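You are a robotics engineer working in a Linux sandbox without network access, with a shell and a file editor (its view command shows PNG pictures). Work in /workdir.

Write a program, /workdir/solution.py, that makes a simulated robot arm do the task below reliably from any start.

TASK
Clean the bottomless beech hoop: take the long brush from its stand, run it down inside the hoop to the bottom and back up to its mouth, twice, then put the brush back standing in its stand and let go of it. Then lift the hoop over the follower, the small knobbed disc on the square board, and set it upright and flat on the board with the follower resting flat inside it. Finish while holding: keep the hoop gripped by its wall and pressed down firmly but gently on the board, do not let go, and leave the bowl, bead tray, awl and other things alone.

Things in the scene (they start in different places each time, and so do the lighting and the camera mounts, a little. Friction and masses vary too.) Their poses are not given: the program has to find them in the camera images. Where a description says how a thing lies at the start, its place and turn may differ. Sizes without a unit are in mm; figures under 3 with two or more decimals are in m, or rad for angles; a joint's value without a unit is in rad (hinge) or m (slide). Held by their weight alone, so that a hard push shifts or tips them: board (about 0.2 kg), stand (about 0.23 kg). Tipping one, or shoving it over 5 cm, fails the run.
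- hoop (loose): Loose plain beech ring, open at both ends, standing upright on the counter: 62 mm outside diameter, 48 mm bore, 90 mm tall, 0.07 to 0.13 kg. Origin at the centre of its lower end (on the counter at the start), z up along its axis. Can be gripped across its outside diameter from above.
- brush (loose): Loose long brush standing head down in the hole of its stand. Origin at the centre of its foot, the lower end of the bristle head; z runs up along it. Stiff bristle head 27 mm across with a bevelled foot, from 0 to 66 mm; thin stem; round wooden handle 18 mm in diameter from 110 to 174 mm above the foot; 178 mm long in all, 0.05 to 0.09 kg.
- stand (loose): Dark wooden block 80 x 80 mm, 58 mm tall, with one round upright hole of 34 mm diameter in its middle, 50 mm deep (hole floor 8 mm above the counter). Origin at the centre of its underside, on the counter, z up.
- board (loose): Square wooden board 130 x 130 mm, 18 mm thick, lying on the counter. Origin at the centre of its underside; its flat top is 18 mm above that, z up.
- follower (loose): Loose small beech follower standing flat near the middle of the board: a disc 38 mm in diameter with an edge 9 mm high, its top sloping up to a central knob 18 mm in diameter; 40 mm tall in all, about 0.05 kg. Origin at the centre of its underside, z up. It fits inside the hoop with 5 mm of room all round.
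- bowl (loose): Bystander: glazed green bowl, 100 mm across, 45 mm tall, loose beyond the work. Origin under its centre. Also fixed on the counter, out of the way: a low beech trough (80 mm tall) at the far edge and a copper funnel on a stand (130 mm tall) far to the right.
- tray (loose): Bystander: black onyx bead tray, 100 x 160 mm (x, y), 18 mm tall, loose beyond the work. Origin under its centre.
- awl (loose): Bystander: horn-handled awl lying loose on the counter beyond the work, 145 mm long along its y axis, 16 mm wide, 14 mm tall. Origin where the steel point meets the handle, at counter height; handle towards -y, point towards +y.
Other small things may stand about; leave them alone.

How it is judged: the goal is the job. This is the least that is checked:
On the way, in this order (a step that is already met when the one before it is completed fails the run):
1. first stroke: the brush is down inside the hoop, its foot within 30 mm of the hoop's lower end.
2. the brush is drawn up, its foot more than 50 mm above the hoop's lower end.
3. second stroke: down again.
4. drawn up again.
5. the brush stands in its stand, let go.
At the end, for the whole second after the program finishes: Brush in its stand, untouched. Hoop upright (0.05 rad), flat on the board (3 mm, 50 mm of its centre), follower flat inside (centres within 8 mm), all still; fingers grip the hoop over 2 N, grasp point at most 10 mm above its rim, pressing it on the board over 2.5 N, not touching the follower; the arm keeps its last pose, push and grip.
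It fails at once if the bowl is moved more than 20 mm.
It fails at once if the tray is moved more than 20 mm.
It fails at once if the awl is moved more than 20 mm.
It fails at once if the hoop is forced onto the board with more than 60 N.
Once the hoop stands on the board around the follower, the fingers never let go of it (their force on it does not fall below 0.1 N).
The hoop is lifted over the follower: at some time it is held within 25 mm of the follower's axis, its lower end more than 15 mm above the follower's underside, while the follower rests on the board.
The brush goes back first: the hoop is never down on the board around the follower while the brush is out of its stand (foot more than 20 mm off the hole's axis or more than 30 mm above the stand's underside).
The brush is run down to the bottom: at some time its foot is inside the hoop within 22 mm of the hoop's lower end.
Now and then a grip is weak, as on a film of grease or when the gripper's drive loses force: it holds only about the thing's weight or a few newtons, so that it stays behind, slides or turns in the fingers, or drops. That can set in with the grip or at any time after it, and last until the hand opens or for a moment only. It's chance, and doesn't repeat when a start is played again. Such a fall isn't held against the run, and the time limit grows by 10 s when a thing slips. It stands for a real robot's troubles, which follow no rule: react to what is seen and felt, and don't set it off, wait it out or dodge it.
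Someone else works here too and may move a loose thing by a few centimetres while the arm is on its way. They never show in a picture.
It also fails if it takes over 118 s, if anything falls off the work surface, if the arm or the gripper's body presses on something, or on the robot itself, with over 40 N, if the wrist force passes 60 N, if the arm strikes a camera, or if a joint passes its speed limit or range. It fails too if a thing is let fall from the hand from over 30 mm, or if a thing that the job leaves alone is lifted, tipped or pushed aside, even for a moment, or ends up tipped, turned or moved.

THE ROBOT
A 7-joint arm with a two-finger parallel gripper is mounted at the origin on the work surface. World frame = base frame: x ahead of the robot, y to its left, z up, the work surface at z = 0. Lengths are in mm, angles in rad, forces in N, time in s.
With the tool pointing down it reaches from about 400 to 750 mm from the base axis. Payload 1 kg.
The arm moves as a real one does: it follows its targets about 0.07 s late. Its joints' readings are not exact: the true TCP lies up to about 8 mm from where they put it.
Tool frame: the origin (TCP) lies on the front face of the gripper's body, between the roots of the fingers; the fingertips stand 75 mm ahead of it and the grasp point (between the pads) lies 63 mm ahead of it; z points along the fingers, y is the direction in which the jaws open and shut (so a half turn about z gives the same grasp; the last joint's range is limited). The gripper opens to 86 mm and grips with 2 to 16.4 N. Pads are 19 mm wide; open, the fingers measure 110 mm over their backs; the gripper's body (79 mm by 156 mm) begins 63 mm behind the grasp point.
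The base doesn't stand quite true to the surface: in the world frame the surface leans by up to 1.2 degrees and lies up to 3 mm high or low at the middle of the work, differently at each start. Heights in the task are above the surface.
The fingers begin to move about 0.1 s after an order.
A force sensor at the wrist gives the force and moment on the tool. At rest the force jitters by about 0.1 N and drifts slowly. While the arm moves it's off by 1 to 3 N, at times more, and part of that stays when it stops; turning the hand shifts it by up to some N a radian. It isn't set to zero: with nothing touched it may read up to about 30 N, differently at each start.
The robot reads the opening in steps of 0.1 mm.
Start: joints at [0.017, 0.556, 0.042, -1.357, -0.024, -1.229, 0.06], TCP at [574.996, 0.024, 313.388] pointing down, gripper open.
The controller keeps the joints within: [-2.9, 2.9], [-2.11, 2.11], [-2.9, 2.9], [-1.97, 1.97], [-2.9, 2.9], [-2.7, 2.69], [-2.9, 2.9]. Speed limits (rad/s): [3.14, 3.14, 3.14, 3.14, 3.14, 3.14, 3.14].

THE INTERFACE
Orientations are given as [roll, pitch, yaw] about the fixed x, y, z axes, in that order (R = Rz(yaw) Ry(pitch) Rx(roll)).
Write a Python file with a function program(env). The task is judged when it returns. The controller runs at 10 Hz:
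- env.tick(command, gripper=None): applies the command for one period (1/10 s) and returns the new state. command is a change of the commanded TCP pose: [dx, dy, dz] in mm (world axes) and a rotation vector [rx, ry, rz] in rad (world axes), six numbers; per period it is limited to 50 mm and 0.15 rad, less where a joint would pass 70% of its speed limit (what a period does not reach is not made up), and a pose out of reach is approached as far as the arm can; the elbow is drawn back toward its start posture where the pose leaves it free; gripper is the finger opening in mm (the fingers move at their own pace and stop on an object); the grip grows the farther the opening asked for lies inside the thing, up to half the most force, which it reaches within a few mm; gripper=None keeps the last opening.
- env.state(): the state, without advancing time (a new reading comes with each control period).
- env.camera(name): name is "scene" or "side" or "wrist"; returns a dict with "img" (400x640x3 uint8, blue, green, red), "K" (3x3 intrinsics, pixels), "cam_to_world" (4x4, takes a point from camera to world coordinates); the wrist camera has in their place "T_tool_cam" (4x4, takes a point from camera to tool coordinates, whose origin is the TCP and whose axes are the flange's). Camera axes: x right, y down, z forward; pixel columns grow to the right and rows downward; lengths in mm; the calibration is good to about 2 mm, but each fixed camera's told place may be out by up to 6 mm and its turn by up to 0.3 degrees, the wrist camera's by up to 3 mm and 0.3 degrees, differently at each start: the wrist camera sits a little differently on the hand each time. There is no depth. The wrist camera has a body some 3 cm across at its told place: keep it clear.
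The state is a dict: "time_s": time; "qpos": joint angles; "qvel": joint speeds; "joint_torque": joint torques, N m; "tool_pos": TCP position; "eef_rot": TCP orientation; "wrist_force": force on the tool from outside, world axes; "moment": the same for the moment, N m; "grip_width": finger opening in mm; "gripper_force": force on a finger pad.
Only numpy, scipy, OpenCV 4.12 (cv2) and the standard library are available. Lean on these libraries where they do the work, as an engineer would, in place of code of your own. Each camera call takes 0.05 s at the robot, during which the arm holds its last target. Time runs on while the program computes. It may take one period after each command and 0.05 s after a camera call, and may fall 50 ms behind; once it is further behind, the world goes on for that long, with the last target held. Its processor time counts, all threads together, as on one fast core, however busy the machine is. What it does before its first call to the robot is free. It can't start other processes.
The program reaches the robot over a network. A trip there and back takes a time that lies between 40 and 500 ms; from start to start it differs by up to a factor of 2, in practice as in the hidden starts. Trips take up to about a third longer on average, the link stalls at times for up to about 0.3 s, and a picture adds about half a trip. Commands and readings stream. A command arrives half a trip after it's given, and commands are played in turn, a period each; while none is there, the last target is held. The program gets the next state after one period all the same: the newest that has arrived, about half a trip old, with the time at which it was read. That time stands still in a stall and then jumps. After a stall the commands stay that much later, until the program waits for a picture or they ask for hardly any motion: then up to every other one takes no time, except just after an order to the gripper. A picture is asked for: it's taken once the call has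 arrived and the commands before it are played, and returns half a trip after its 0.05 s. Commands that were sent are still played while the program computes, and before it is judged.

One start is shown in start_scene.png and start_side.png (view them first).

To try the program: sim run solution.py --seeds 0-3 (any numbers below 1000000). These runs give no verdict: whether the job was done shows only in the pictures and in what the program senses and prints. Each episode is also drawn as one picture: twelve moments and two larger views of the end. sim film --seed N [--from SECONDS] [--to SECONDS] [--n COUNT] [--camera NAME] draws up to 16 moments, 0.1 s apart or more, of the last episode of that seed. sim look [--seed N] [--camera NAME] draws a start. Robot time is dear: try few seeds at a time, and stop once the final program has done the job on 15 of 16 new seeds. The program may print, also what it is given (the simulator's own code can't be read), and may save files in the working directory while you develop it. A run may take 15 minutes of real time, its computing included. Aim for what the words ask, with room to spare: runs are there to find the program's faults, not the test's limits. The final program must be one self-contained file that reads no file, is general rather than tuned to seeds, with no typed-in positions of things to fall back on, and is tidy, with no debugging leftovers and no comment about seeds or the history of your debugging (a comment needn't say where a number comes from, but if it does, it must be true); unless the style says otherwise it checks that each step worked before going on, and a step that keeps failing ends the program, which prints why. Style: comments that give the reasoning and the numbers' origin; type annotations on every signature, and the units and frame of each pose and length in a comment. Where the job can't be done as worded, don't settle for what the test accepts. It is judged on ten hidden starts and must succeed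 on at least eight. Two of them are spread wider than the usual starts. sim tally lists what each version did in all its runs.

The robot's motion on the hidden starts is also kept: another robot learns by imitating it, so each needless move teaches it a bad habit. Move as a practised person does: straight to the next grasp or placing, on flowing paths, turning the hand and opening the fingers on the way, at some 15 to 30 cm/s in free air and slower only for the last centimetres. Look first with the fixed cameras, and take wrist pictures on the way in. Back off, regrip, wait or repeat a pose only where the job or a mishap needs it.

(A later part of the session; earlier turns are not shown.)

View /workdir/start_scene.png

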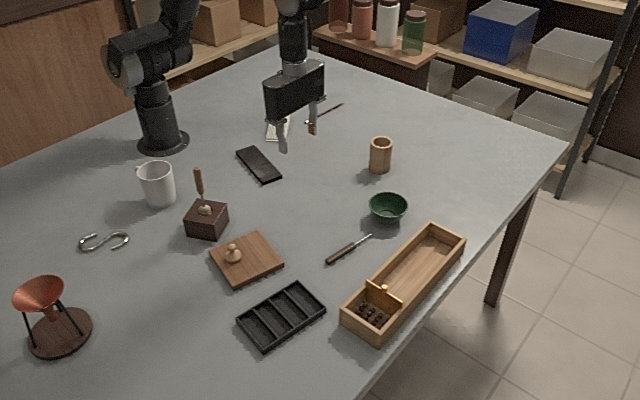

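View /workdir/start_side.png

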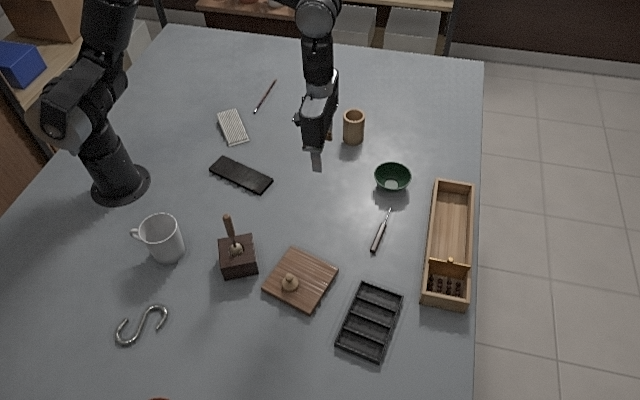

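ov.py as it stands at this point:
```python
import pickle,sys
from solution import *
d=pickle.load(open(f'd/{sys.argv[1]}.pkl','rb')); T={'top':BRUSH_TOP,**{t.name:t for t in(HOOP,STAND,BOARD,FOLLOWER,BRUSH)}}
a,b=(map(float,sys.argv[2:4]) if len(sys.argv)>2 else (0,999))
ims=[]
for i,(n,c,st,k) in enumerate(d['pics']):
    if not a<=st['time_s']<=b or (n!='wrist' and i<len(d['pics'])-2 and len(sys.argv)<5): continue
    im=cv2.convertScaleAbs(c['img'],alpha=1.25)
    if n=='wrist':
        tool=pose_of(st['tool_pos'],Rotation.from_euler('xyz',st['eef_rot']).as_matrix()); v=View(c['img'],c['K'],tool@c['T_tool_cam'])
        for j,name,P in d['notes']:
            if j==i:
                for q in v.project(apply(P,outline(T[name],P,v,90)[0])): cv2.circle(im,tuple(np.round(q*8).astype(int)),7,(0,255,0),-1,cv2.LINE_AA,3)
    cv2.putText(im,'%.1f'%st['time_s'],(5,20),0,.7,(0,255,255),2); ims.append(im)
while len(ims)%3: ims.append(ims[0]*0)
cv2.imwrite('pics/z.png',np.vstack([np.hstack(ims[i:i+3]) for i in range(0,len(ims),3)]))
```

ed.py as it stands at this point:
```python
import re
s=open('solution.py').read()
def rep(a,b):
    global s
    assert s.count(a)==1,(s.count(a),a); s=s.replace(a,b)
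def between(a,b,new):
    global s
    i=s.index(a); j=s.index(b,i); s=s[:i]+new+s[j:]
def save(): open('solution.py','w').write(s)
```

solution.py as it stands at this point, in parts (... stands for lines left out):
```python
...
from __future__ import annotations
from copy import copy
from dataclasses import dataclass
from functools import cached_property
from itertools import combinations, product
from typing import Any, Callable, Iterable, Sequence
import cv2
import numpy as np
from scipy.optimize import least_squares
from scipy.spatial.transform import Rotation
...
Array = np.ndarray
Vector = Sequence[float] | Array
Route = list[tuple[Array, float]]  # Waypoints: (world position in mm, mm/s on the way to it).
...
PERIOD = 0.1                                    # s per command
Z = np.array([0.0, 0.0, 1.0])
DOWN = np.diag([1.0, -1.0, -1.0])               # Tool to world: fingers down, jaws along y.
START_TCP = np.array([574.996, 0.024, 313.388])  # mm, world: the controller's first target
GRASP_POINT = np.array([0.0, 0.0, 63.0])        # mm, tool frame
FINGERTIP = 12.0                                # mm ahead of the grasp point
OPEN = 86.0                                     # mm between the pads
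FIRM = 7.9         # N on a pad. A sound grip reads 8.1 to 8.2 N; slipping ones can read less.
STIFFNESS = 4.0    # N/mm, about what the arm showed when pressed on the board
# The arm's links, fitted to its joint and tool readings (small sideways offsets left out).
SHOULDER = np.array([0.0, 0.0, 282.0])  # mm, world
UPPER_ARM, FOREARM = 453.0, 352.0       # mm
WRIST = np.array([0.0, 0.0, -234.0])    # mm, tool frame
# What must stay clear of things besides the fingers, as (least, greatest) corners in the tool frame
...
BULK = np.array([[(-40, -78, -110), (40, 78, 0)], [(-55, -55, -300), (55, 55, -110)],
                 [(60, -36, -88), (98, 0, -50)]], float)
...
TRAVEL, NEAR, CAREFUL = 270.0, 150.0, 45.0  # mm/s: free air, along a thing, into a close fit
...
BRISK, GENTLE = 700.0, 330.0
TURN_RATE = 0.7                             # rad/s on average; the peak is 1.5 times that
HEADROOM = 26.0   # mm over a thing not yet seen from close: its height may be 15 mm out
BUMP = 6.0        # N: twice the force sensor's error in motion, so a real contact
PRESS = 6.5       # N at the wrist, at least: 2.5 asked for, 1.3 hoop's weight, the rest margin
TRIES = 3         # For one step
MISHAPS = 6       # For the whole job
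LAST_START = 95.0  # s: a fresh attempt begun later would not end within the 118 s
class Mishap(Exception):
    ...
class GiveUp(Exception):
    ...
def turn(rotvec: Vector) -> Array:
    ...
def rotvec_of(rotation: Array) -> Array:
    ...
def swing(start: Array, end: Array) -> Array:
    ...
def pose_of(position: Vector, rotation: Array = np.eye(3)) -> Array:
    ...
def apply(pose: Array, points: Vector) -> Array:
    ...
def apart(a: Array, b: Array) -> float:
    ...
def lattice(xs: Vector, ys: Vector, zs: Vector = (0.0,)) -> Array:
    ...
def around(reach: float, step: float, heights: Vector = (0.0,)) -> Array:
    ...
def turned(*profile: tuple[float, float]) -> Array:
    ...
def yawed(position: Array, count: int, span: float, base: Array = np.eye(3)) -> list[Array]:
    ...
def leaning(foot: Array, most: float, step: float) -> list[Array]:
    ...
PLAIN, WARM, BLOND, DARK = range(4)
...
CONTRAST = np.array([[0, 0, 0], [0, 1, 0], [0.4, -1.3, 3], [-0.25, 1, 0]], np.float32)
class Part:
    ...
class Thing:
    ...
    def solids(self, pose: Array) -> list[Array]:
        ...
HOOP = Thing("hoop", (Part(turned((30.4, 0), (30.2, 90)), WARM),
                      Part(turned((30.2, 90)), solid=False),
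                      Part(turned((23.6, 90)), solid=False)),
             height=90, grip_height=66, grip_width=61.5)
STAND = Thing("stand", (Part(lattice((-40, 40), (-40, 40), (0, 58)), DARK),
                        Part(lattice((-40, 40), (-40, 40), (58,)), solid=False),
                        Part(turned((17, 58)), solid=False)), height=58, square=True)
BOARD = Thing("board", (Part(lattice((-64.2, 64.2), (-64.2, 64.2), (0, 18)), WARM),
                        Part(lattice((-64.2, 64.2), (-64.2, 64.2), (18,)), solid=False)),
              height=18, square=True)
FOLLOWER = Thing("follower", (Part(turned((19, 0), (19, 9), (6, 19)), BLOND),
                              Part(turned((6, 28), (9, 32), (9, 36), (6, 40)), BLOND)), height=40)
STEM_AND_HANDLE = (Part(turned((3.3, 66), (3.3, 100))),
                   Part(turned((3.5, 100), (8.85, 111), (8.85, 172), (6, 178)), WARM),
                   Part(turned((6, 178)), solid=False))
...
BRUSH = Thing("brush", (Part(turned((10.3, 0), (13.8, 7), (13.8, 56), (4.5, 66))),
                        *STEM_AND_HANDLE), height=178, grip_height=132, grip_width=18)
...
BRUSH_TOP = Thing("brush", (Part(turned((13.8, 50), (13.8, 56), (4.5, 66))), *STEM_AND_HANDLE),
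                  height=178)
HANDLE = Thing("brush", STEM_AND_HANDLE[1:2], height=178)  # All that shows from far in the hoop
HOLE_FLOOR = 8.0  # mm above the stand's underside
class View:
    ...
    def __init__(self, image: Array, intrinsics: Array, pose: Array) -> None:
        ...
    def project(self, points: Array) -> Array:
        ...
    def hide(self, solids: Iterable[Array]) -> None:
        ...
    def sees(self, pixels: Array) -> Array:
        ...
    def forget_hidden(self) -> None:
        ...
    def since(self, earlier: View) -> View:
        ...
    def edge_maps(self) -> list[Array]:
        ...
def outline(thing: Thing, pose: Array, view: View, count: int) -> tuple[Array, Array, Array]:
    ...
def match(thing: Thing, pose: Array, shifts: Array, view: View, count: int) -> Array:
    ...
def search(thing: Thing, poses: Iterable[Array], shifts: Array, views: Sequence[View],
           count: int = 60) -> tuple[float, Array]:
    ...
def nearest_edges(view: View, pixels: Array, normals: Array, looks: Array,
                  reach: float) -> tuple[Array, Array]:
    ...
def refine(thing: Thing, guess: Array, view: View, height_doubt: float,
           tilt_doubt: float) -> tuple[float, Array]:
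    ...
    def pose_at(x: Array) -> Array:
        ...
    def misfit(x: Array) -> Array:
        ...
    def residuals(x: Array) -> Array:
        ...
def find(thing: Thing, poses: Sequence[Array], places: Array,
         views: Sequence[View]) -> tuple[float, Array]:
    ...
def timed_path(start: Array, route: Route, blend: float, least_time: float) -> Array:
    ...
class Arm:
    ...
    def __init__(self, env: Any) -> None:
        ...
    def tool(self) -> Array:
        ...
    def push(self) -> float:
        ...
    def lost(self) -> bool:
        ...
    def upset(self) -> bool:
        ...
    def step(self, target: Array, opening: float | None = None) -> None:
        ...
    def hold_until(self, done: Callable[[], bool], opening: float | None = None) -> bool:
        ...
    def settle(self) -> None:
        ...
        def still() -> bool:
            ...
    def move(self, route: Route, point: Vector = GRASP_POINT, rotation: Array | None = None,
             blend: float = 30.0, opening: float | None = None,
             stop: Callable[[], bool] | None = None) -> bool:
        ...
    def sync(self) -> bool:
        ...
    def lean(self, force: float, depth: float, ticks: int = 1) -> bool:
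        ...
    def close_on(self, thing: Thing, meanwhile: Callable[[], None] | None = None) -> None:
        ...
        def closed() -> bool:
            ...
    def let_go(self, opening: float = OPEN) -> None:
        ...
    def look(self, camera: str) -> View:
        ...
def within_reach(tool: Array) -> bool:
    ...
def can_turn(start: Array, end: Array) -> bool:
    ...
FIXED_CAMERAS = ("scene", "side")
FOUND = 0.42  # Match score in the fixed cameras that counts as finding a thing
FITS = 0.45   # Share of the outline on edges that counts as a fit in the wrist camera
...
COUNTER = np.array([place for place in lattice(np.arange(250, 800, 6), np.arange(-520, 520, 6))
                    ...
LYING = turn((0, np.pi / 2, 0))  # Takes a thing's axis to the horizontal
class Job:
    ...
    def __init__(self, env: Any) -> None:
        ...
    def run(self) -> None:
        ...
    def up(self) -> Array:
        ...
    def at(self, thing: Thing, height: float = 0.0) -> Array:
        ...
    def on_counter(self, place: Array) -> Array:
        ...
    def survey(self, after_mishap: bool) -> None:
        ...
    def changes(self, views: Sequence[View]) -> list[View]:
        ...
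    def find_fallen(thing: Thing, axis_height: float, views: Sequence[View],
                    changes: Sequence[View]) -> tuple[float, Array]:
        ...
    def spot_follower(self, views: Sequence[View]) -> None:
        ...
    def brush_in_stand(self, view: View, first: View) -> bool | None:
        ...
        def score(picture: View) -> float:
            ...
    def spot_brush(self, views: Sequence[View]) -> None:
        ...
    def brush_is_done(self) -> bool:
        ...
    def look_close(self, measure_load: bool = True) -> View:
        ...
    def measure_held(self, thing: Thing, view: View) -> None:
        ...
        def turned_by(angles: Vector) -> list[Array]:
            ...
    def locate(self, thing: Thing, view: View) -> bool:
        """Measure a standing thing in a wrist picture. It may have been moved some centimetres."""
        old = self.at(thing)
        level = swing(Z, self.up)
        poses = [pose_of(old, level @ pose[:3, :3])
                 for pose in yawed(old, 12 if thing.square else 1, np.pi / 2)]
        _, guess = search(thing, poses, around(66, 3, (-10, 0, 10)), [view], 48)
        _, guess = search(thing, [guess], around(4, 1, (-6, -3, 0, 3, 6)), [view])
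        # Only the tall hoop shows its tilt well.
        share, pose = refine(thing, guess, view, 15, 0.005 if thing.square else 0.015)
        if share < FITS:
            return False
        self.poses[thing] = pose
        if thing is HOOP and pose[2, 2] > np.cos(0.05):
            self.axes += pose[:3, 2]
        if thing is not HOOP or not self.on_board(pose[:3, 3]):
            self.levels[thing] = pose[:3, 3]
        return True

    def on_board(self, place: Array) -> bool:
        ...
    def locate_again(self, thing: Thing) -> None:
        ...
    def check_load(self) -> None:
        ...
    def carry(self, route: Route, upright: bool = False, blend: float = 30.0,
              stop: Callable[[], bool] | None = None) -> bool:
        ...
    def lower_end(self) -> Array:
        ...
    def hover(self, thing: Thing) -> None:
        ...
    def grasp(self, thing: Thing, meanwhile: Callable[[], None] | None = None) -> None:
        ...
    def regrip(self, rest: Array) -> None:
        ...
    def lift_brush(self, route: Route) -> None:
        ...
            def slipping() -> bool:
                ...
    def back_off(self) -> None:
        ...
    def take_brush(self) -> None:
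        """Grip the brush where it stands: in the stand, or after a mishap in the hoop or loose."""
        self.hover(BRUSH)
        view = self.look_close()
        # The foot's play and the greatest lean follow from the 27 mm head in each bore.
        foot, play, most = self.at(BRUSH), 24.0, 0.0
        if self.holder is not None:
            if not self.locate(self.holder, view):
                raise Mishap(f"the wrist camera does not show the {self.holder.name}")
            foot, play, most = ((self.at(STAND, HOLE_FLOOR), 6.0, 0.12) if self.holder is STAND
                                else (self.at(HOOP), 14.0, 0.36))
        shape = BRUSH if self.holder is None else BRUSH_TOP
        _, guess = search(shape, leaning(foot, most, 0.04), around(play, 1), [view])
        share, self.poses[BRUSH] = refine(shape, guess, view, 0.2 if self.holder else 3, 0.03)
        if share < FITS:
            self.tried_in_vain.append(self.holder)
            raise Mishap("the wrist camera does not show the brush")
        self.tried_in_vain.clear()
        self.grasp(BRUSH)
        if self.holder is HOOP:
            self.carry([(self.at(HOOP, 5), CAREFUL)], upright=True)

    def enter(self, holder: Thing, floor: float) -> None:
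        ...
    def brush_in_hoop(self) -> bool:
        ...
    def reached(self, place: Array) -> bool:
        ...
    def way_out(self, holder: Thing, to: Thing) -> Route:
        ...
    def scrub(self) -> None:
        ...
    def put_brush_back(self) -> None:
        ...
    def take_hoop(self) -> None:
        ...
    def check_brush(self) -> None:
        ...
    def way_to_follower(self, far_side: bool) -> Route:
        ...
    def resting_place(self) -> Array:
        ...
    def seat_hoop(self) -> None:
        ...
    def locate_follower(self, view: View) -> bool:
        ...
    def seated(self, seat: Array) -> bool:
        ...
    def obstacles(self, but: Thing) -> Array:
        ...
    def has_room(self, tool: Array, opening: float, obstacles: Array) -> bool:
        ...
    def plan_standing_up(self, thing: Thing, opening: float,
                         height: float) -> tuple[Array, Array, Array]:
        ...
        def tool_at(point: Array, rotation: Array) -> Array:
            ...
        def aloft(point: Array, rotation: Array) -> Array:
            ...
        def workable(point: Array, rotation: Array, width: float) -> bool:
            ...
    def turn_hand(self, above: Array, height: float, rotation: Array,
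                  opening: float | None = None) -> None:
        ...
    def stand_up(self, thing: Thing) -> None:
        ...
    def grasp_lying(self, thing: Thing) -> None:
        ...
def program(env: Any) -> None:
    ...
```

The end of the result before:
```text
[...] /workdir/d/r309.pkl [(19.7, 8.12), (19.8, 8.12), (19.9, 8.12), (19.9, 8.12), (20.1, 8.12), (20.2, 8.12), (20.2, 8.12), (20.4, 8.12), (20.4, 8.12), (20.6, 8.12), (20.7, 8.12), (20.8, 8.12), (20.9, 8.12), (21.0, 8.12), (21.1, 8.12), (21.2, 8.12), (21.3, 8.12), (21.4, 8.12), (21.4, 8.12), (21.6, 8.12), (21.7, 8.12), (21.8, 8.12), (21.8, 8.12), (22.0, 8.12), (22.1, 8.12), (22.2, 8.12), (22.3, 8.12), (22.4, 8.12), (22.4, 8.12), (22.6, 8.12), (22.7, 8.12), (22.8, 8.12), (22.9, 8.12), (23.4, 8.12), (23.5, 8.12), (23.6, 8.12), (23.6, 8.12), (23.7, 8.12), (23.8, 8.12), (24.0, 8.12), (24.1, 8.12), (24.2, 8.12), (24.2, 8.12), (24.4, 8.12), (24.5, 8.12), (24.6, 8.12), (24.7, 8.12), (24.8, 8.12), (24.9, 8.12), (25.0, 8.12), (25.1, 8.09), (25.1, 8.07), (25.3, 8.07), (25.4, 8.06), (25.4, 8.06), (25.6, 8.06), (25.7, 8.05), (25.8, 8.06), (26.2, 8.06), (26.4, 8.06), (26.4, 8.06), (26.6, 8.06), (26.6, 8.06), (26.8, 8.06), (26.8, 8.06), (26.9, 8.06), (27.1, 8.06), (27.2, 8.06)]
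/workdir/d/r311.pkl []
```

```bash
cd /workdir && awk '/^seed 311/,0' run.log | head -22; python3 ov.py r311 5 21; python3 - <<'E'
import pickle,glob,numpy as np,os
for f in sorted(glob.glob('/workdir/d/[abnri]*.pkl')):
    d=pickle.load(open(f,'rb'))
    if 'ticks' not in d: continue
    try: g=np.array([(s['gripper_force'],s['grip_width']) for c,_,s in d['ticks']])
    except Exception: continue
    o=[]
    for m in (g[:,1]<30,g[:,1]>55):
        v=g[m&(g[:,0]>2),0]; o.append(np.round([np.median(v),*np.sort(v)[:3]],2) if len(v)>3 else None)
    print(f[11:],*o)
E
```

View /workdir/pics/z.png

```text
seed 311: ran (34.07 s, 0.42 s of it while the program computed)
  peaks (forces smoothed over 0.04 s; joint_speed as a share of its limit): {'wrist_N': 9.76, 'joint_speed': 0.2}
  printed:
      1.8 stand    q0.66 [571.5  -7.7 -18.1] [10.  5.] tool [ -4.1  -3.2 305.7] [11. -4.] err [0.3 0.1 0.6]
      1.8 brush    q0.65 [572.5  -8.1 -10.1] [-29.  -3.] tool [ -3.2  -2.8 297.7] [-27.   4.] err [0.3 0.1 0.6]
      7.1 brush    q0.94 [388.1 341.2 130.5] [-10.   8.] tool [  5.3   0.  180.9] [-10.  -9.] err [-0.7  0.6  0.4]
      7.1 hoop     q0.99 [378.6 345.   -8.5] [ 4. 11.] tool [ -4.1  -3.6 320. ] [  4. -13.] err [-0.7  0.6  0.4]
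      9.4 hoop     q0.93 [378.6 342.9  -8.7] [ 6. 12.] tool [  4.9   3.4 185.3] [ -7. -10.] err [0.1 0.2 0.2]
    9.4 s: weak grip on the brush, gripping again
      17.9 brush    q0.93 [571.3  -6.6  64.3] [-11.  12.] tool [ -1.1  -1.  197.3] [-15.  -1.] err [-0.1  0.8  0.7]
      17.9 brush    q0.92 [572.1  -6.4  66.6] [-14.  13.] tool [ -0.3  -1.1 195. ] [-18.  -2.] err [-0.1  0.8  0.7]
      17.9 stand    q0.82 [571.6  -8.6  -8.2] [11. 23.] tool [ -0.5   0.2 269.7] [  7. -12.] err [-0.1  0.8  0.7]
      22.5 hoop     q0.91 [378.3 343.3 -10.3] [ 6. 11.] tool [  0.2  -0.4 193.1] [1. 1.] err [-0.4  0.4  0.5]
      glance 0.79
      27.6 hoop     q0.76 [ 480.7 -239.9   77.3] [12.  9.] tool [ -0.3  -1.8 128.1] [6. 2.] err [-0.4  0.6  0.4]
      27.6 board    q1.00 [ 509.9 -313.9   -3.1] [4. 9.] tool [ 29.4  71.3 209.2] [-1.  2.] err [-0.4  0.6  0.4]
      27.6 follower q0.83 [ 522.2 -299.1   14.3] [-4.  3.] tool [ 41.6  56.7 191.5] [-10.   8.] err [-0.4  0.6  0.4]
      31.0 hoop     q0.71 [ 523.2 -299.7   16.8] [4. 9.] tool [  0.2  -1.8 127.4] [5. 6.] err [ 0.4 -0.4  1.7]
    Done: the hoop stands round the follower, pressed with 10.1 N.
    ID 1201907
seed 308 drawn, picture: /workdir/pics/film_82_308.png
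seed 309 drawn, picture: /workdir/pics/film_82_309.png
a0.pkl [8.2 8.2 8.2 8.2] [8.18 8.17 8.17 8.17]
a1.pkl [8.11 8.1  8.1  8.1 ] [6.92 6.92 6.92 6.92]
a2.pkl [8.19 8.16 8.16 8.17] [8.18 8.18 8.18 8.18]
a3.pkl [5.15 4.68 5.1  5.15] None
b0.pkl [8.2 8.2 8.2 8.2] [8.2 8.2 8.2 8.2]
b1.pkl [8.13 8.13 8.13 8.13] [8.2 8.2 8.2 8.2]
b2.pkl [8.2 8.2 8.2 8.2] [8.2 8.2 8.2 8.2]
b3.pkl [8.2 8.2 8.2 8.2] [8.19 8.19 8.19 8.19]
b4.pkl [8.2  8.18 8.18 8.18] [8.2 8.2 8.2 8.2]
b5.pkl [8.2  8.19 8.19 8.2 ] [8.2 8.2 8.2 8.2]
b6.pkl [8.2 8.2 8.2 8.2] [8.2 8.2 8.2 8.2]
b7.pkl [8.2 8.2 8.2 8.2] [8.2 8.2 8.2 8.2]
b8.pkl [8.2  8.15 8.15 8.2 ] [8.2 8.2 8.2 8.2]
i12.pkl [8.18 8.11 8.11 8.11] [8.2 8.2 8.2 8.2]
i14.pkl [8.19 8.18 8.18 8.18] [8.17 8.16 8.16 8.16]
i15.pkl [8.2  3.56 3.56 3.56] None
i2.pkl [8.18 8.18 8.18 8.18] [8.2 7.9 8.2 8.2]
n100.pkl [8.18 8.18 8.18 8.18] [8.2 8.2 8.2 8.2]
n101.pkl [8.16 8.16 8.16 8.16] [8.2 8.2 8.2 8.2]
n102.pkl [8.2 8.2 8.2 8.2] [8.13 8.12 8.12 8.12]
n103.pkl [8.2 8.2 8.2 8.2] [8.2 8.2 8.2 8.2]
n104.pkl [8.2 8.2 8.2 8.2] [8.17 8.17 8.17 8.17]
n105.pkl [8.2  8.13 8.14 8.17] [8.2 8.2 8.2 8.2]
n106.pkl [8.2 8.2 8.2 8.2] [8.2 8.2 8.2 8.2]
n107.pkl [8.18 8.17 8.17 8.18] [8.2  2.2  2.21 2.21]
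r100.pkl [8.18 8.17 8.18 8.18] [8.2 8.2 8.2 8.2]
r102.pkl [8.2 8.2 8.2 8.2] [8.2  8.19 8.19 8.2 ]
r105.pkl [8.19 8.09 8.15 8.16] [8.2 8.2 8.2 8.2]
r107.pkl [8.18 8.17 8.17 8.17] [8.2 8.2 8.2 8.2]
r201.pkl [8.2 8.2 8.2 8.2] [8.18 8.16 8.16 8.16]
r308.pkl [8.13 8.12 8.12 8.12] [8.07 8.01 8.02 8.02]
r309.pkl [8.2 8.2 8.2 8.2] [8.12 8.05 8.06 8.06]
r311.pkl [8.19 8.18 8.18 8.19] [8.2 8.2 8.2 8.2]
```

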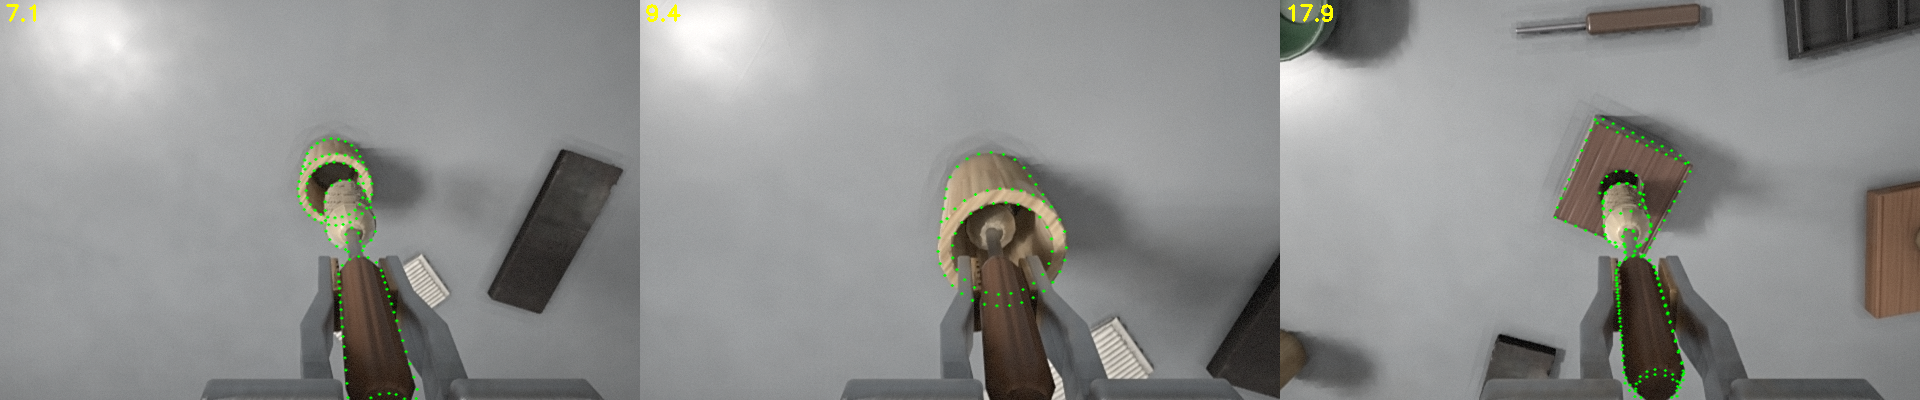

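```bash
cd /workdir && python3 - <<'E'
import pickle,sys
from solution import *
ims=[]
for run in ('r311','i2'):
    d=pickle.load(open(f'd/{run}.pkl','rb')); n,c,st,k=d['pics'][2]
    tool=pose_of(st['tool_pos'],Rotation.from_euler('xyz',st['eef_rot']).as_matrix()); v=View(c['img'],c['K'],tool@c['T_tool_cam'])
    im=cv2.resize(cv2.convertScaleAbs(c['img'],alpha=1.5),None,fx=4,fy=4,interpolation=cv2.INTER_CUBIC)
    for j,name,P in d['notes']:
        if j==2:
            for q in v.project(apply(P,outline({'stand':STAND,'top':BRUSH_TOP}[name],P,v,120)[0])): cv2.circle(im,tuple(((q+.5)*4).astype(int)),2,(0,255,0),-1)
    cc=v.project(apply(P,Z*60)[None])[0]*4
    ims.append(cv2.getRectSubPix(im,(800,800),tuple(map(float,cc))))
cv2.imwrite('pics/z.png',np.hstack(ims))
E
grep -h -E "^ +[0-9.]+ stand" all.log | awk '{print $1,$3}' | awk '$1<4{printf "%s ",$2}'
```

View /workdir/pics/z.png

```text
q0.89 q0.66 q0.74 q0.71 q0.72 q0.79 q0.88 q0.69 q0.88 q0.78 q0.68 q0.79 q0.73 q0.81 q0.71 q0.87 q0.77 q0.71 q0.91 q0.85 q0.76 q0.76 q0.85 q0.79 q0.75 q0.82 q0.74 q0.83 q0.84 q0.87 q0.84 q0.78 q0.83 q0.84 q0.85 q0.81 q0.86 q0.66 q0.76 q0.82 q0.87 q0.66
```

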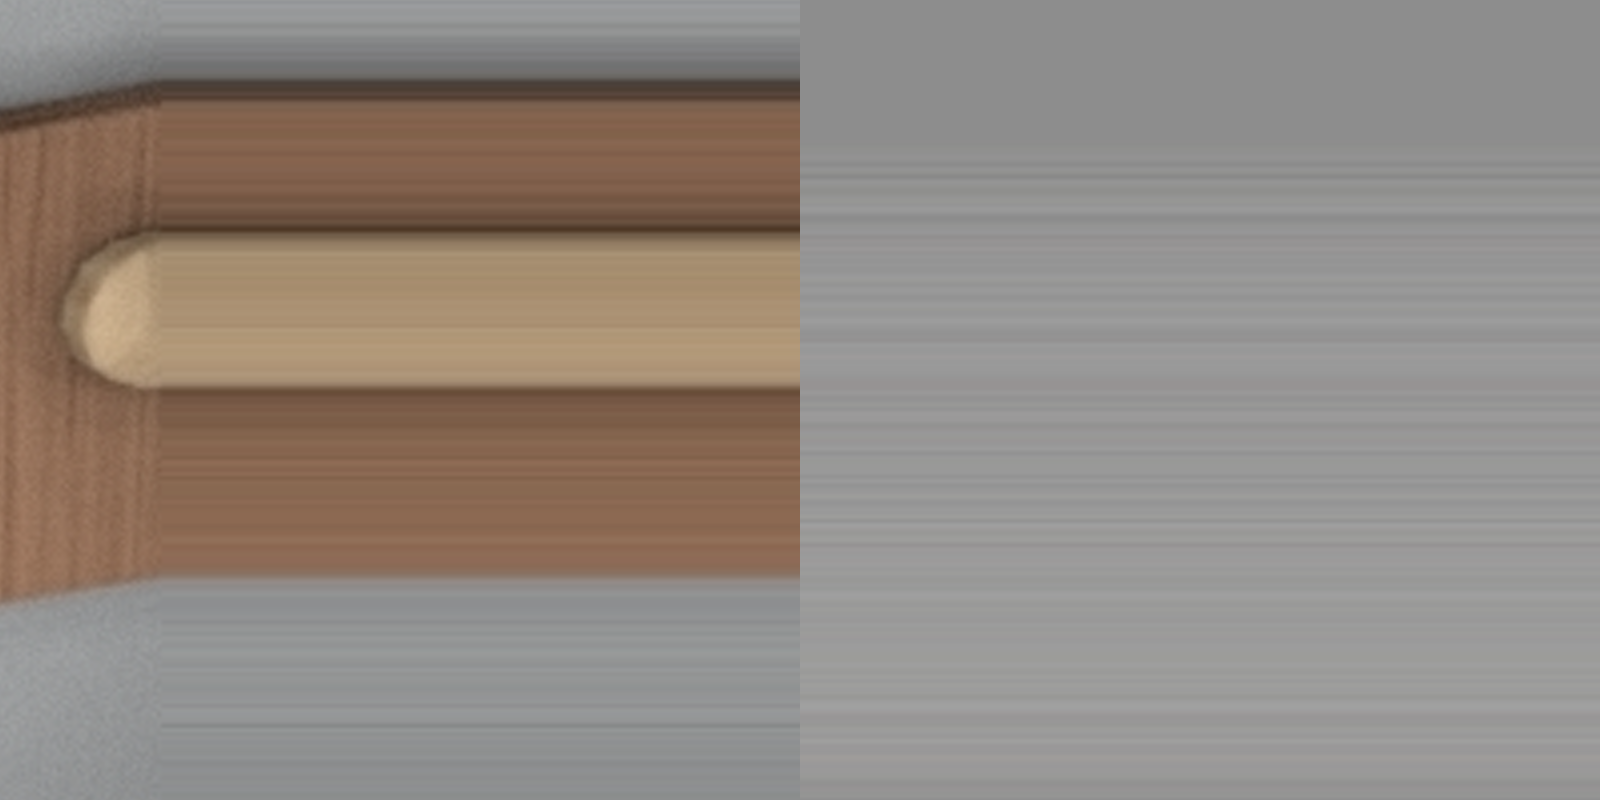

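```bash
cd /workdir && cat > t16.py <<'E'
import pickle,sys
from solution import *
ims=[]
for run in sys.argv[1:]:
    d=pickle.load(open(f'd/{run}.pkl','rb')); n,c,st,k=d['pics'][2]
    tool=pose_of(st['tool_pos'],Rotation.from_euler('xyz',st['eef_rot']).as_matrix()); v=View(c['img'],c['K'],tool@c['T_tool_cam'])
    im=cv2.resize(cv2.convertScaleAbs(c['img'],alpha=1.5),None,fx=4,fy=4,interpolation=cv2.INTER_CUBIC)
    for j,name,P in d['notes']:
        if j==2:
            cc=v.project(apply(P,Z*80)[None])[0]*4
            for q in v.project(apply(P,outline({'stand':STAND,'top':BRUSH_TOP}[name],P,v,120)[0])): cv2.circle(im,tuple(((q+.5)*4).astype(int)),2,(0,255,0),-1)
    ims.append(cv2.getRectSubPix(im,(800,800),tuple(map(float,cc))))
cv2.imwrite('pics/z.png',np.hstack(ims))
E
python3 t16.py r311 i2
```

View /workdir/pics/z.png

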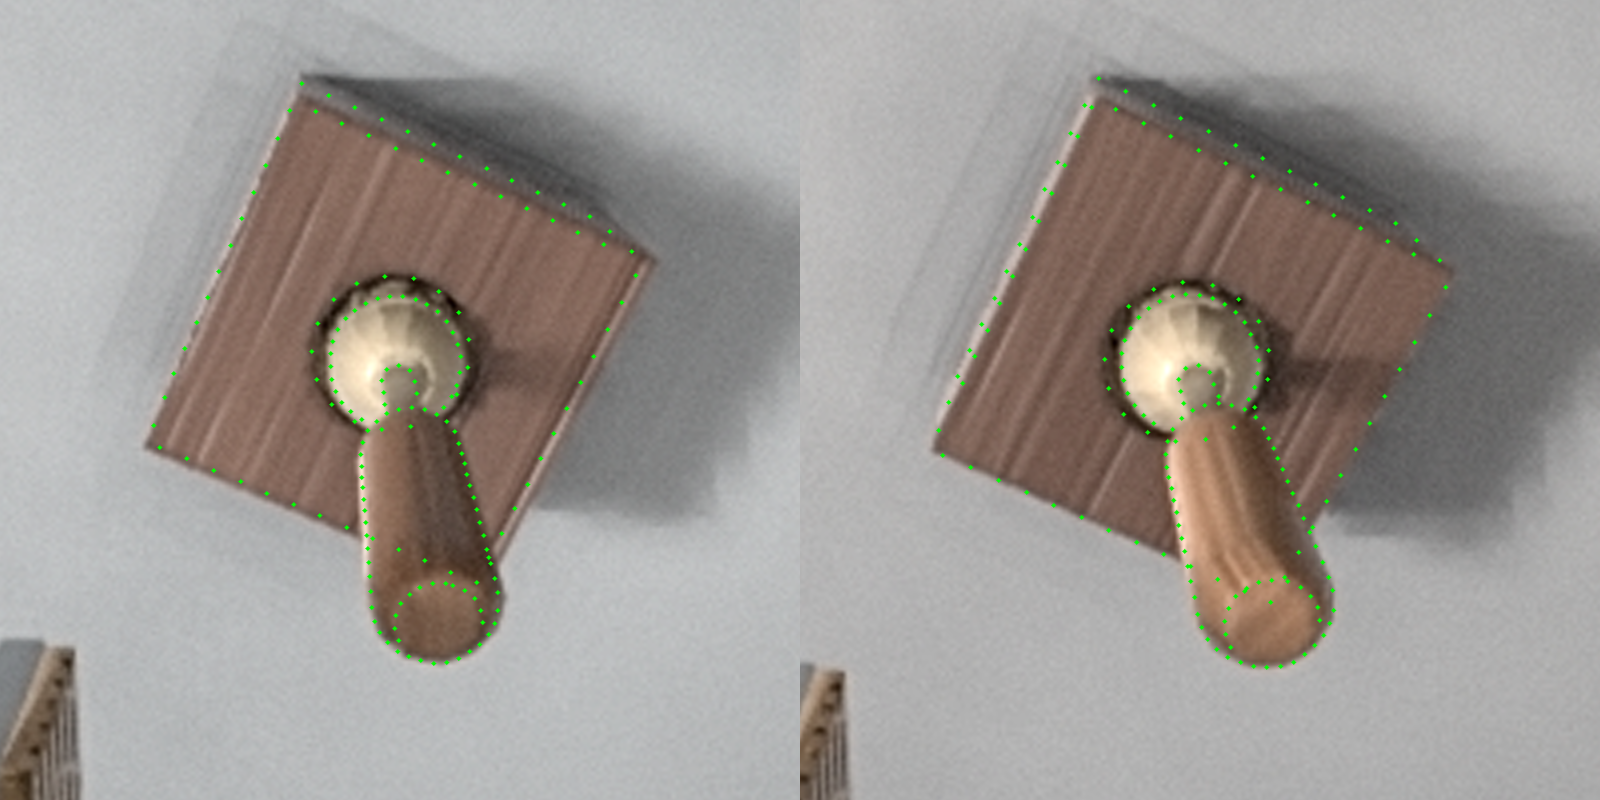

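```bash
cd /workdir && cat > t17.py <<'E'
import pickle,glob,time
from solution import *
np.set_printoptions(suppress=True,precision=1,linewidth=200)
class E:
    def __init__(s,p): s.x=p; s.st=p[2]
    def state(s): return s.st
    def camera(s,n): return s.x[1]
T={'stand':STAND,'board':BOARD,'hoop':HOOP}; tt=[]
for f in sorted(glob.glob('d/[bnri]*.pkl')):
    d=pickle.load(open(f,'rb')); zs=[round(P[2,3],1) for i,n,P in d['notes'] if n=='stand']
    for i,n,P in d['notes']:
        if n not in T: continue
        p=d['pics'][i]; w=p[2]['grip_width']; g=p[2]['gripper_force']>2
        if n=='hoop' and g and w>55: continue
        v=Arm(E(p)).look('wrist')
        if g:
            H=[(m,Q) for j,m,Q in d['notes'] if j==i and m==('hoop' if w>55 else 'brush')]
            if not H: continue
            v.hide((HOOP if w>55 else BRUSH).solids(H[-1][1]))
        t=T[n]; td=0.005 if t.square else .015
        ray=apply(P,Z*t.height)-v.eye; R=[]
        for k in (0,-.025,.025):
            t0=time.process_time(); s,Q=refine(t,pose_of(ray*k)@P,v,15,td); tt.append(time.process_time()-t0); R.append((s,Q[2,3]))
        b=max(R)
        if abs(b[1]-P[2,3])>1.5: print(f,n,'%.1f'%p[2]['time_s'],'z %.1f'%P[2,3],' '.join('%.2f:%.1f'%r for r in R),zs if n=='stand' else '')
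print(len(tt)//3,np.mean(tt))
E
python3 t17.py
```

```text
d/b0.pkl board 25.9 z -5.9 1.00:-2.5 1.00:-2.6 1.00:-2.6 
d/b1.pkl board 20.1 z -8.4 0.99:-5.2 0.99:-5.2 0.99:-5.2 
d/b2.pkl stand 3.0 z -4.1 0.78:-5.3 0.72:-5.0 0.79:-5.8 [np.float64(-4.1), np.float64(-3.1)]
d/b2.pkl stand 13.4 z -3.1 0.85:-5.5 0.84:-5.5 0.83:-5.6 [np.float64(-4.1), np.float64(-3.1)]
d/b3.pkl board 22.1 z -6.5 0.89:-6.4 0.91:-6.4 0.93:-9.1 
d/b6.pkl stand 2.7 z -1.0 0.69:1.3 0.74:2.0 0.69:-1.2 [np.float64(-1.0), np.float64(0.3)]
d/i2.pkl stand 15.6 z -2.9 0.82:-4.9 0.82:-5.0 0.83:-4.8 [np.float64(-4.1), np.float64(-2.9)]
d/i2.pkl board 32.5 z -11.2 0.84:-11.5 0.80:-11.4 0.97:-13.9 
d/r201.pkl board 23.1 z -3.5 0.78:-7.9 0.79:-7.4 0.96:-7.1 
156 0.00909385537393163
```

```bash
cd /workdir && cat > t18.py <<'E'
import pickle,glob,time
from solution import *
np.set_printoptions(suppress=True,precision=1,linewidth=200)
class E:
    def __init__(s,p): s.x=p; s.st=p[2]
    def state(s): return s.st
    def camera(s,n): return s.x[1]
for f in sorted(glob.glob('d/[bnri]*.pkl')):
    d=pickle.load(open(f,'rb')); zs=[P[2,3] for i,n,P in d['notes'] if n=='stand']
    P=d['notes'][0][2]; B=d['notes'][1][2]; v=Arm(E(d['pics'][2])).look('wrist')
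    held=[(i,Q) for i,n,Q in d['notes'] if n=='brush']
    if not held: continue
    L=(np.linalg.inv(Arm(E(d['pics'][held[0][0]])).tool)@held[0][1])[2,3]
    out=[]
    ray=apply(B,Z*130)-v.eye
    for k in (0,-.05,.05):
        s,Q=refine(BRUSH_TOP,pose_of(ray*k)@B,v,10,.03); out.append('%.2f:%5.1f'%(s,Q[2,3]-B[2,3]))
    ray=apply(P,Z*58)-v.eye; o2=[]
    for k in (0,-.04,.04):
        s,Q=refine(STAND,pose_of(ray*k)@P,v,15,.005); o2.append('%.2f:%5.1f'%(s,Q[2,3]-P[2,3]))
    print('%-11s'%f,'z2-z1 %5.1f'%(zs[-1]-zs[0]),'held %5.1f'%(195-L),'| brush',*out,'| stand',*o2)
E
python3 t18.py
```

```text
d/b0.pkl    z2-z1   0.3 held  -1.8 | brush 0.72:  0.8 0.70:  1.4 0.70:  0.4 | stand 0.90:  0.1 0.90:  0.1 0.89:  0.1
d/b1.pkl    z2-z1  -2.6 held  -4.7 | brush 0.86:  1.5 0.88:  1.2 0.87:  1.2 | stand 0.66: -0.2 0.66: -0.1 0.66: -0.3
d/b2.pkl    z2-z1   1.0 held   0.2 | brush 0.78:  5.8 0.79:  5.7 0.79:  5.5 | stand 0.78: -1.2 0.74: -0.7 0.79: -1.5
d/b3.pkl    z2-z1  -0.3 held  -0.2 | brush 0.74:  6.1 0.72:  6.3 0.75:  6.2 | stand 0.72:  0.1 0.71: -0.1 0.71: -0.1
d/b4.pkl    z2-z1   3.6 held   1.0 | brush 0.77:  4.2 0.76:  3.8 0.77:  3.0 | stand 0.74: -0.3 0.77: -0.5 0.73: -1.1
d/b5.pkl    z2-z1   0.5 held  -1.1 | brush 0.78:  5.0 0.79:  5.4 0.78:  4.7 | stand 0.88:  0.1 0.88:  0.0 0.87:  0.1
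d/b6.pkl    z2-z1   1.3 held   1.2 | brush 0.77:  5.3 0.78:  5.6 0.78:  5.1 | stand 0.69:  2.3 0.73:  2.8 0.69: -0.1
d/b7.pkl    z2-z1  -1.4 held   0.0 | brush 0.74: -0.8 0.75:  0.0 0.73: -1.0 | stand 0.88: -0.1 0.89: -0.0 0.88: -0.0
d/b8.pkl    z2-z1  -0.2 held   1.2 | brush 0.74:  4.9 0.74:  5.1 0.73:  3.6 | stand 0.78: -0.1 0.78:  0.1 0.78: -0.1
d/i12.pkl   z2-z1  -1.4 held  -2.0 | brush 0.81: -0.3 0.81:  0.2 0.80: -0.6 | stand 0.85:  0.1 0.85:  0.1 0.85:  0.0
d/i14.pkl   z2-z1   0.0 held  -3.4 | brush 0.73:  3.7 0.74:  4.1 0.74:  2.7 | stand 0.81: -0.0 0.81: -0.0 0.81: -0.1
d/i15.pkl   z2-z1   0.0 held -84.1 | brush 0.79:  0.9 0.80:  1.2 0.80:  0.1 | stand 0.82:  0.1 0.83:  0.1 0.82:  0.1
d/i2.pkl    z2-z1   1.2 held   1.8 | brush 0.79:  5.0 0.79:  5.2 0.80:  4.7 | stand 0.77: -0.9 0.74: -0.6 0.76: -1.0
d/n100.pkl  z2-z1  -2.5 held  -0.7 | brush 0.80: -0.1 0.76: -0.2 0.79: -0.9 | stand 0.86:  0.0 0.86:  0.0 0.86: -0.0
d/n101.pkl  z2-z1  -0.6 held   0.6 | brush 0.82:  1.0 0.82:  0.9 0.82:  0.7 | stand 0.80:  0.1 0.80:  0.1 0.80: -0.0
d/n102.pkl  z2-z1  -1.6 held  -2.4 | brush 0.76:  3.5 0.76:  3.5 0.76:  3.2 | stand 0.76: -0.4 0.76:  0.0 0.74: -1.0
d/n103.pkl  z2-z1  -0.7 held  -1.6 | brush 0.75:  0.3 0.76:  0.3 0.75: -0.2 | stand 0.82:  0.0 0.82:  0.0 0.83:  0.0
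d/n104.pkl  z2-z1  -0.7 held  -0.7 | brush 0.73:  4.9 0.74:  5.3 0.72:  4.6 | stand 0.74: -0.2 0.75: -0.1 0.74: -0.2
d/n105.pkl  z2-z1   1.5 held  -2.5 | brush 0.75: -0.2 0.75:  0.5 0.75: -0.2 | stand 0.84:  0.0 0.83:  0.0 0.84:  0.0
d/n106.pkl  z2-z1  -1.3 held  -2.1 | brush 0.70:  2.7 0.69:  3.0 0.69:  1.9 | stand 0.85: -0.0 0.84:  0.0 0.85: -0.1
d/n107.pkl  z2-z1  -0.7 held  -0.9 | brush 0.82:  0.7 0.82:  1.0 0.82:  0.7 | stand 0.87:  0.0 0.87:  0.0 0.87:  0.1
d/r100.pkl  z2-z1  -2.0 held   0.7 | brush 0.80: -0.6 0.77: -0.1 0.77: -0.5 | stand 0.85:  0.1 0.86:  0.0 0.85:  0.0
d/r102.pkl  z2-z1  -1.2 held  -2.4 | brush 0.77:  4.1 0.75:  4.3 0.76:  3.5 | stand 0.78: -0.2 0.78:  0.0 0.75: -0.2
d/r105.pkl  z2-z1   0.1 held  -2.2 | brush 0.75: -0.2 0.75:  0.5 0.75: -0.2 | stand 0.84:  0.0 0.83:  0.0 0.84:  0.0
d/r107.pkl  z2-z1  -1.3 held  -1.3 | brush 0.79:  0.9 0.80:  1.2 0.78:  1.0 | stand 0.84: -0.1 0.84: -0.0 0.85: -0.2
d/r201.pkl  z2-z1   0.0 held  -0.9 | brush 0.75:  2.0 0.75:  2.8 0.75:  1.6 | stand 0.77:  0.1 0.78:  0.7 0.77: -0.1
d/r308.pkl  z2-z1  -1.0 held  -0.7 | brush 0.79:  0.7 0.80:  1.2 0.79:  0.3 | stand 0.81: -0.2 0.83: -0.0 0.81: -0.1
d/r309.pkl  z2-z1   0.9 held   0.4 | brush 0.75:  4.3 0.76:  5.1 0.74:  4.0 | stand 0.88:  0.2 0.87:  0.3 0.87:  0.1
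d/r311.pkl  z2-z1   9.9 held  14.1 | brush 0.81: 13.1 0.82: 13.1 0.79: 12.7 | stand 0.72: -0.4 0.77:  4.4 0.72: -0.7
```

```bash
cd /workdir && python3 - <<'E'
from ed import *
rep("FIRM = 7.9         # N on a pad. A sound grip reads 8.1 to 8.2 N;","FIRM = 7.7         # N on a pad. A sound grip reads 8.0 to 8.2 N;")
rep('''        # Only the tall hoop shows its tilt well.
        share, pose = refine(thing, guess, view, 15, 0.005 if thing.square else 0.015)
''','''        tilt_doubt = 0.005 if thing.square else 0.015  # Only the tall hoop shows its tilt well.
        fits = [refine(thing, guess, view, 15, tilt_doubt)]
        # A shadow or the grain can catch one side of the outline, which falsifies the size and so
        # the distance: start again from 3 % nearer and farther, and keep the best fit.
        sight = apply(fits[0][1], Z * thing.height) - view.eye
        fits += [refine(thing, pose_of(sight * part) @ fits[0][1], view, 15, tilt_doubt)
                 for part in (-0.03, 0.03)]
        share, pose = max(fits, key=lambda fit: fit[0])
''')
rep('''        share, self.poses[BRUSH] = refine(shape, guess, view, 0.2 if self.holder else 3, 0.03)
        if share < FITS:
''','''        share, pose = refine(shape, guess, view, 0.2 if self.holder else 3, 0.03)
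        # The holder gives the height best. The brush's own size gives it to 6 mm, as a check.
        own_share, own_pose = refine(shape, pose, view, 10, 0.03)
        if abs(own_pose[2, 3] - pose[2, 3]) > 8 and own_share > share:
            share, pose = own_share, own_pose
        self.poses[BRUSH] = pose
        if share < FITS:
''')
save()
E
cat > t19.py <<'E'
import pickle,glob,time
from solution import *
np.set_printoptions(suppress=True,precision=1,linewidth=200)
class E:
    def __init__(s,p): s.p=p; s.st=p[0][2]
    def state(s): return s.st
    def camera(s,n): x=s.p.pop(0); s.st=x[2]; return x[1]
o=[]
for f in sorted(glob.glob('d/[bnri]*.pkl')):
    d=pickle.load(open(f,'rb')); j=Job(E(d['pics'][:3])); j.survey(False); j.hover=j.grasp=lambda t:None
    j.take_brush(); o.append((f[2:-4],(j.at(BRUSH,132)-apply(d['notes'][1][2],Z*132)).round(1)))
print([x for x in o if np.abs(x[1]).max()>1.2],len(o))
E
python3 t19.py; awk 'length>100{print FNR": "length}' solution.py
```

```text
[('b2', array([-1. , -0.3, -1.4])), ('b6', array([1.1, 0.2, 2.6])), ('i2', array([-0.5, -0.1, -1.3])), ('r311', array([ 5.4,  0.7, 13.2]))] 29
```

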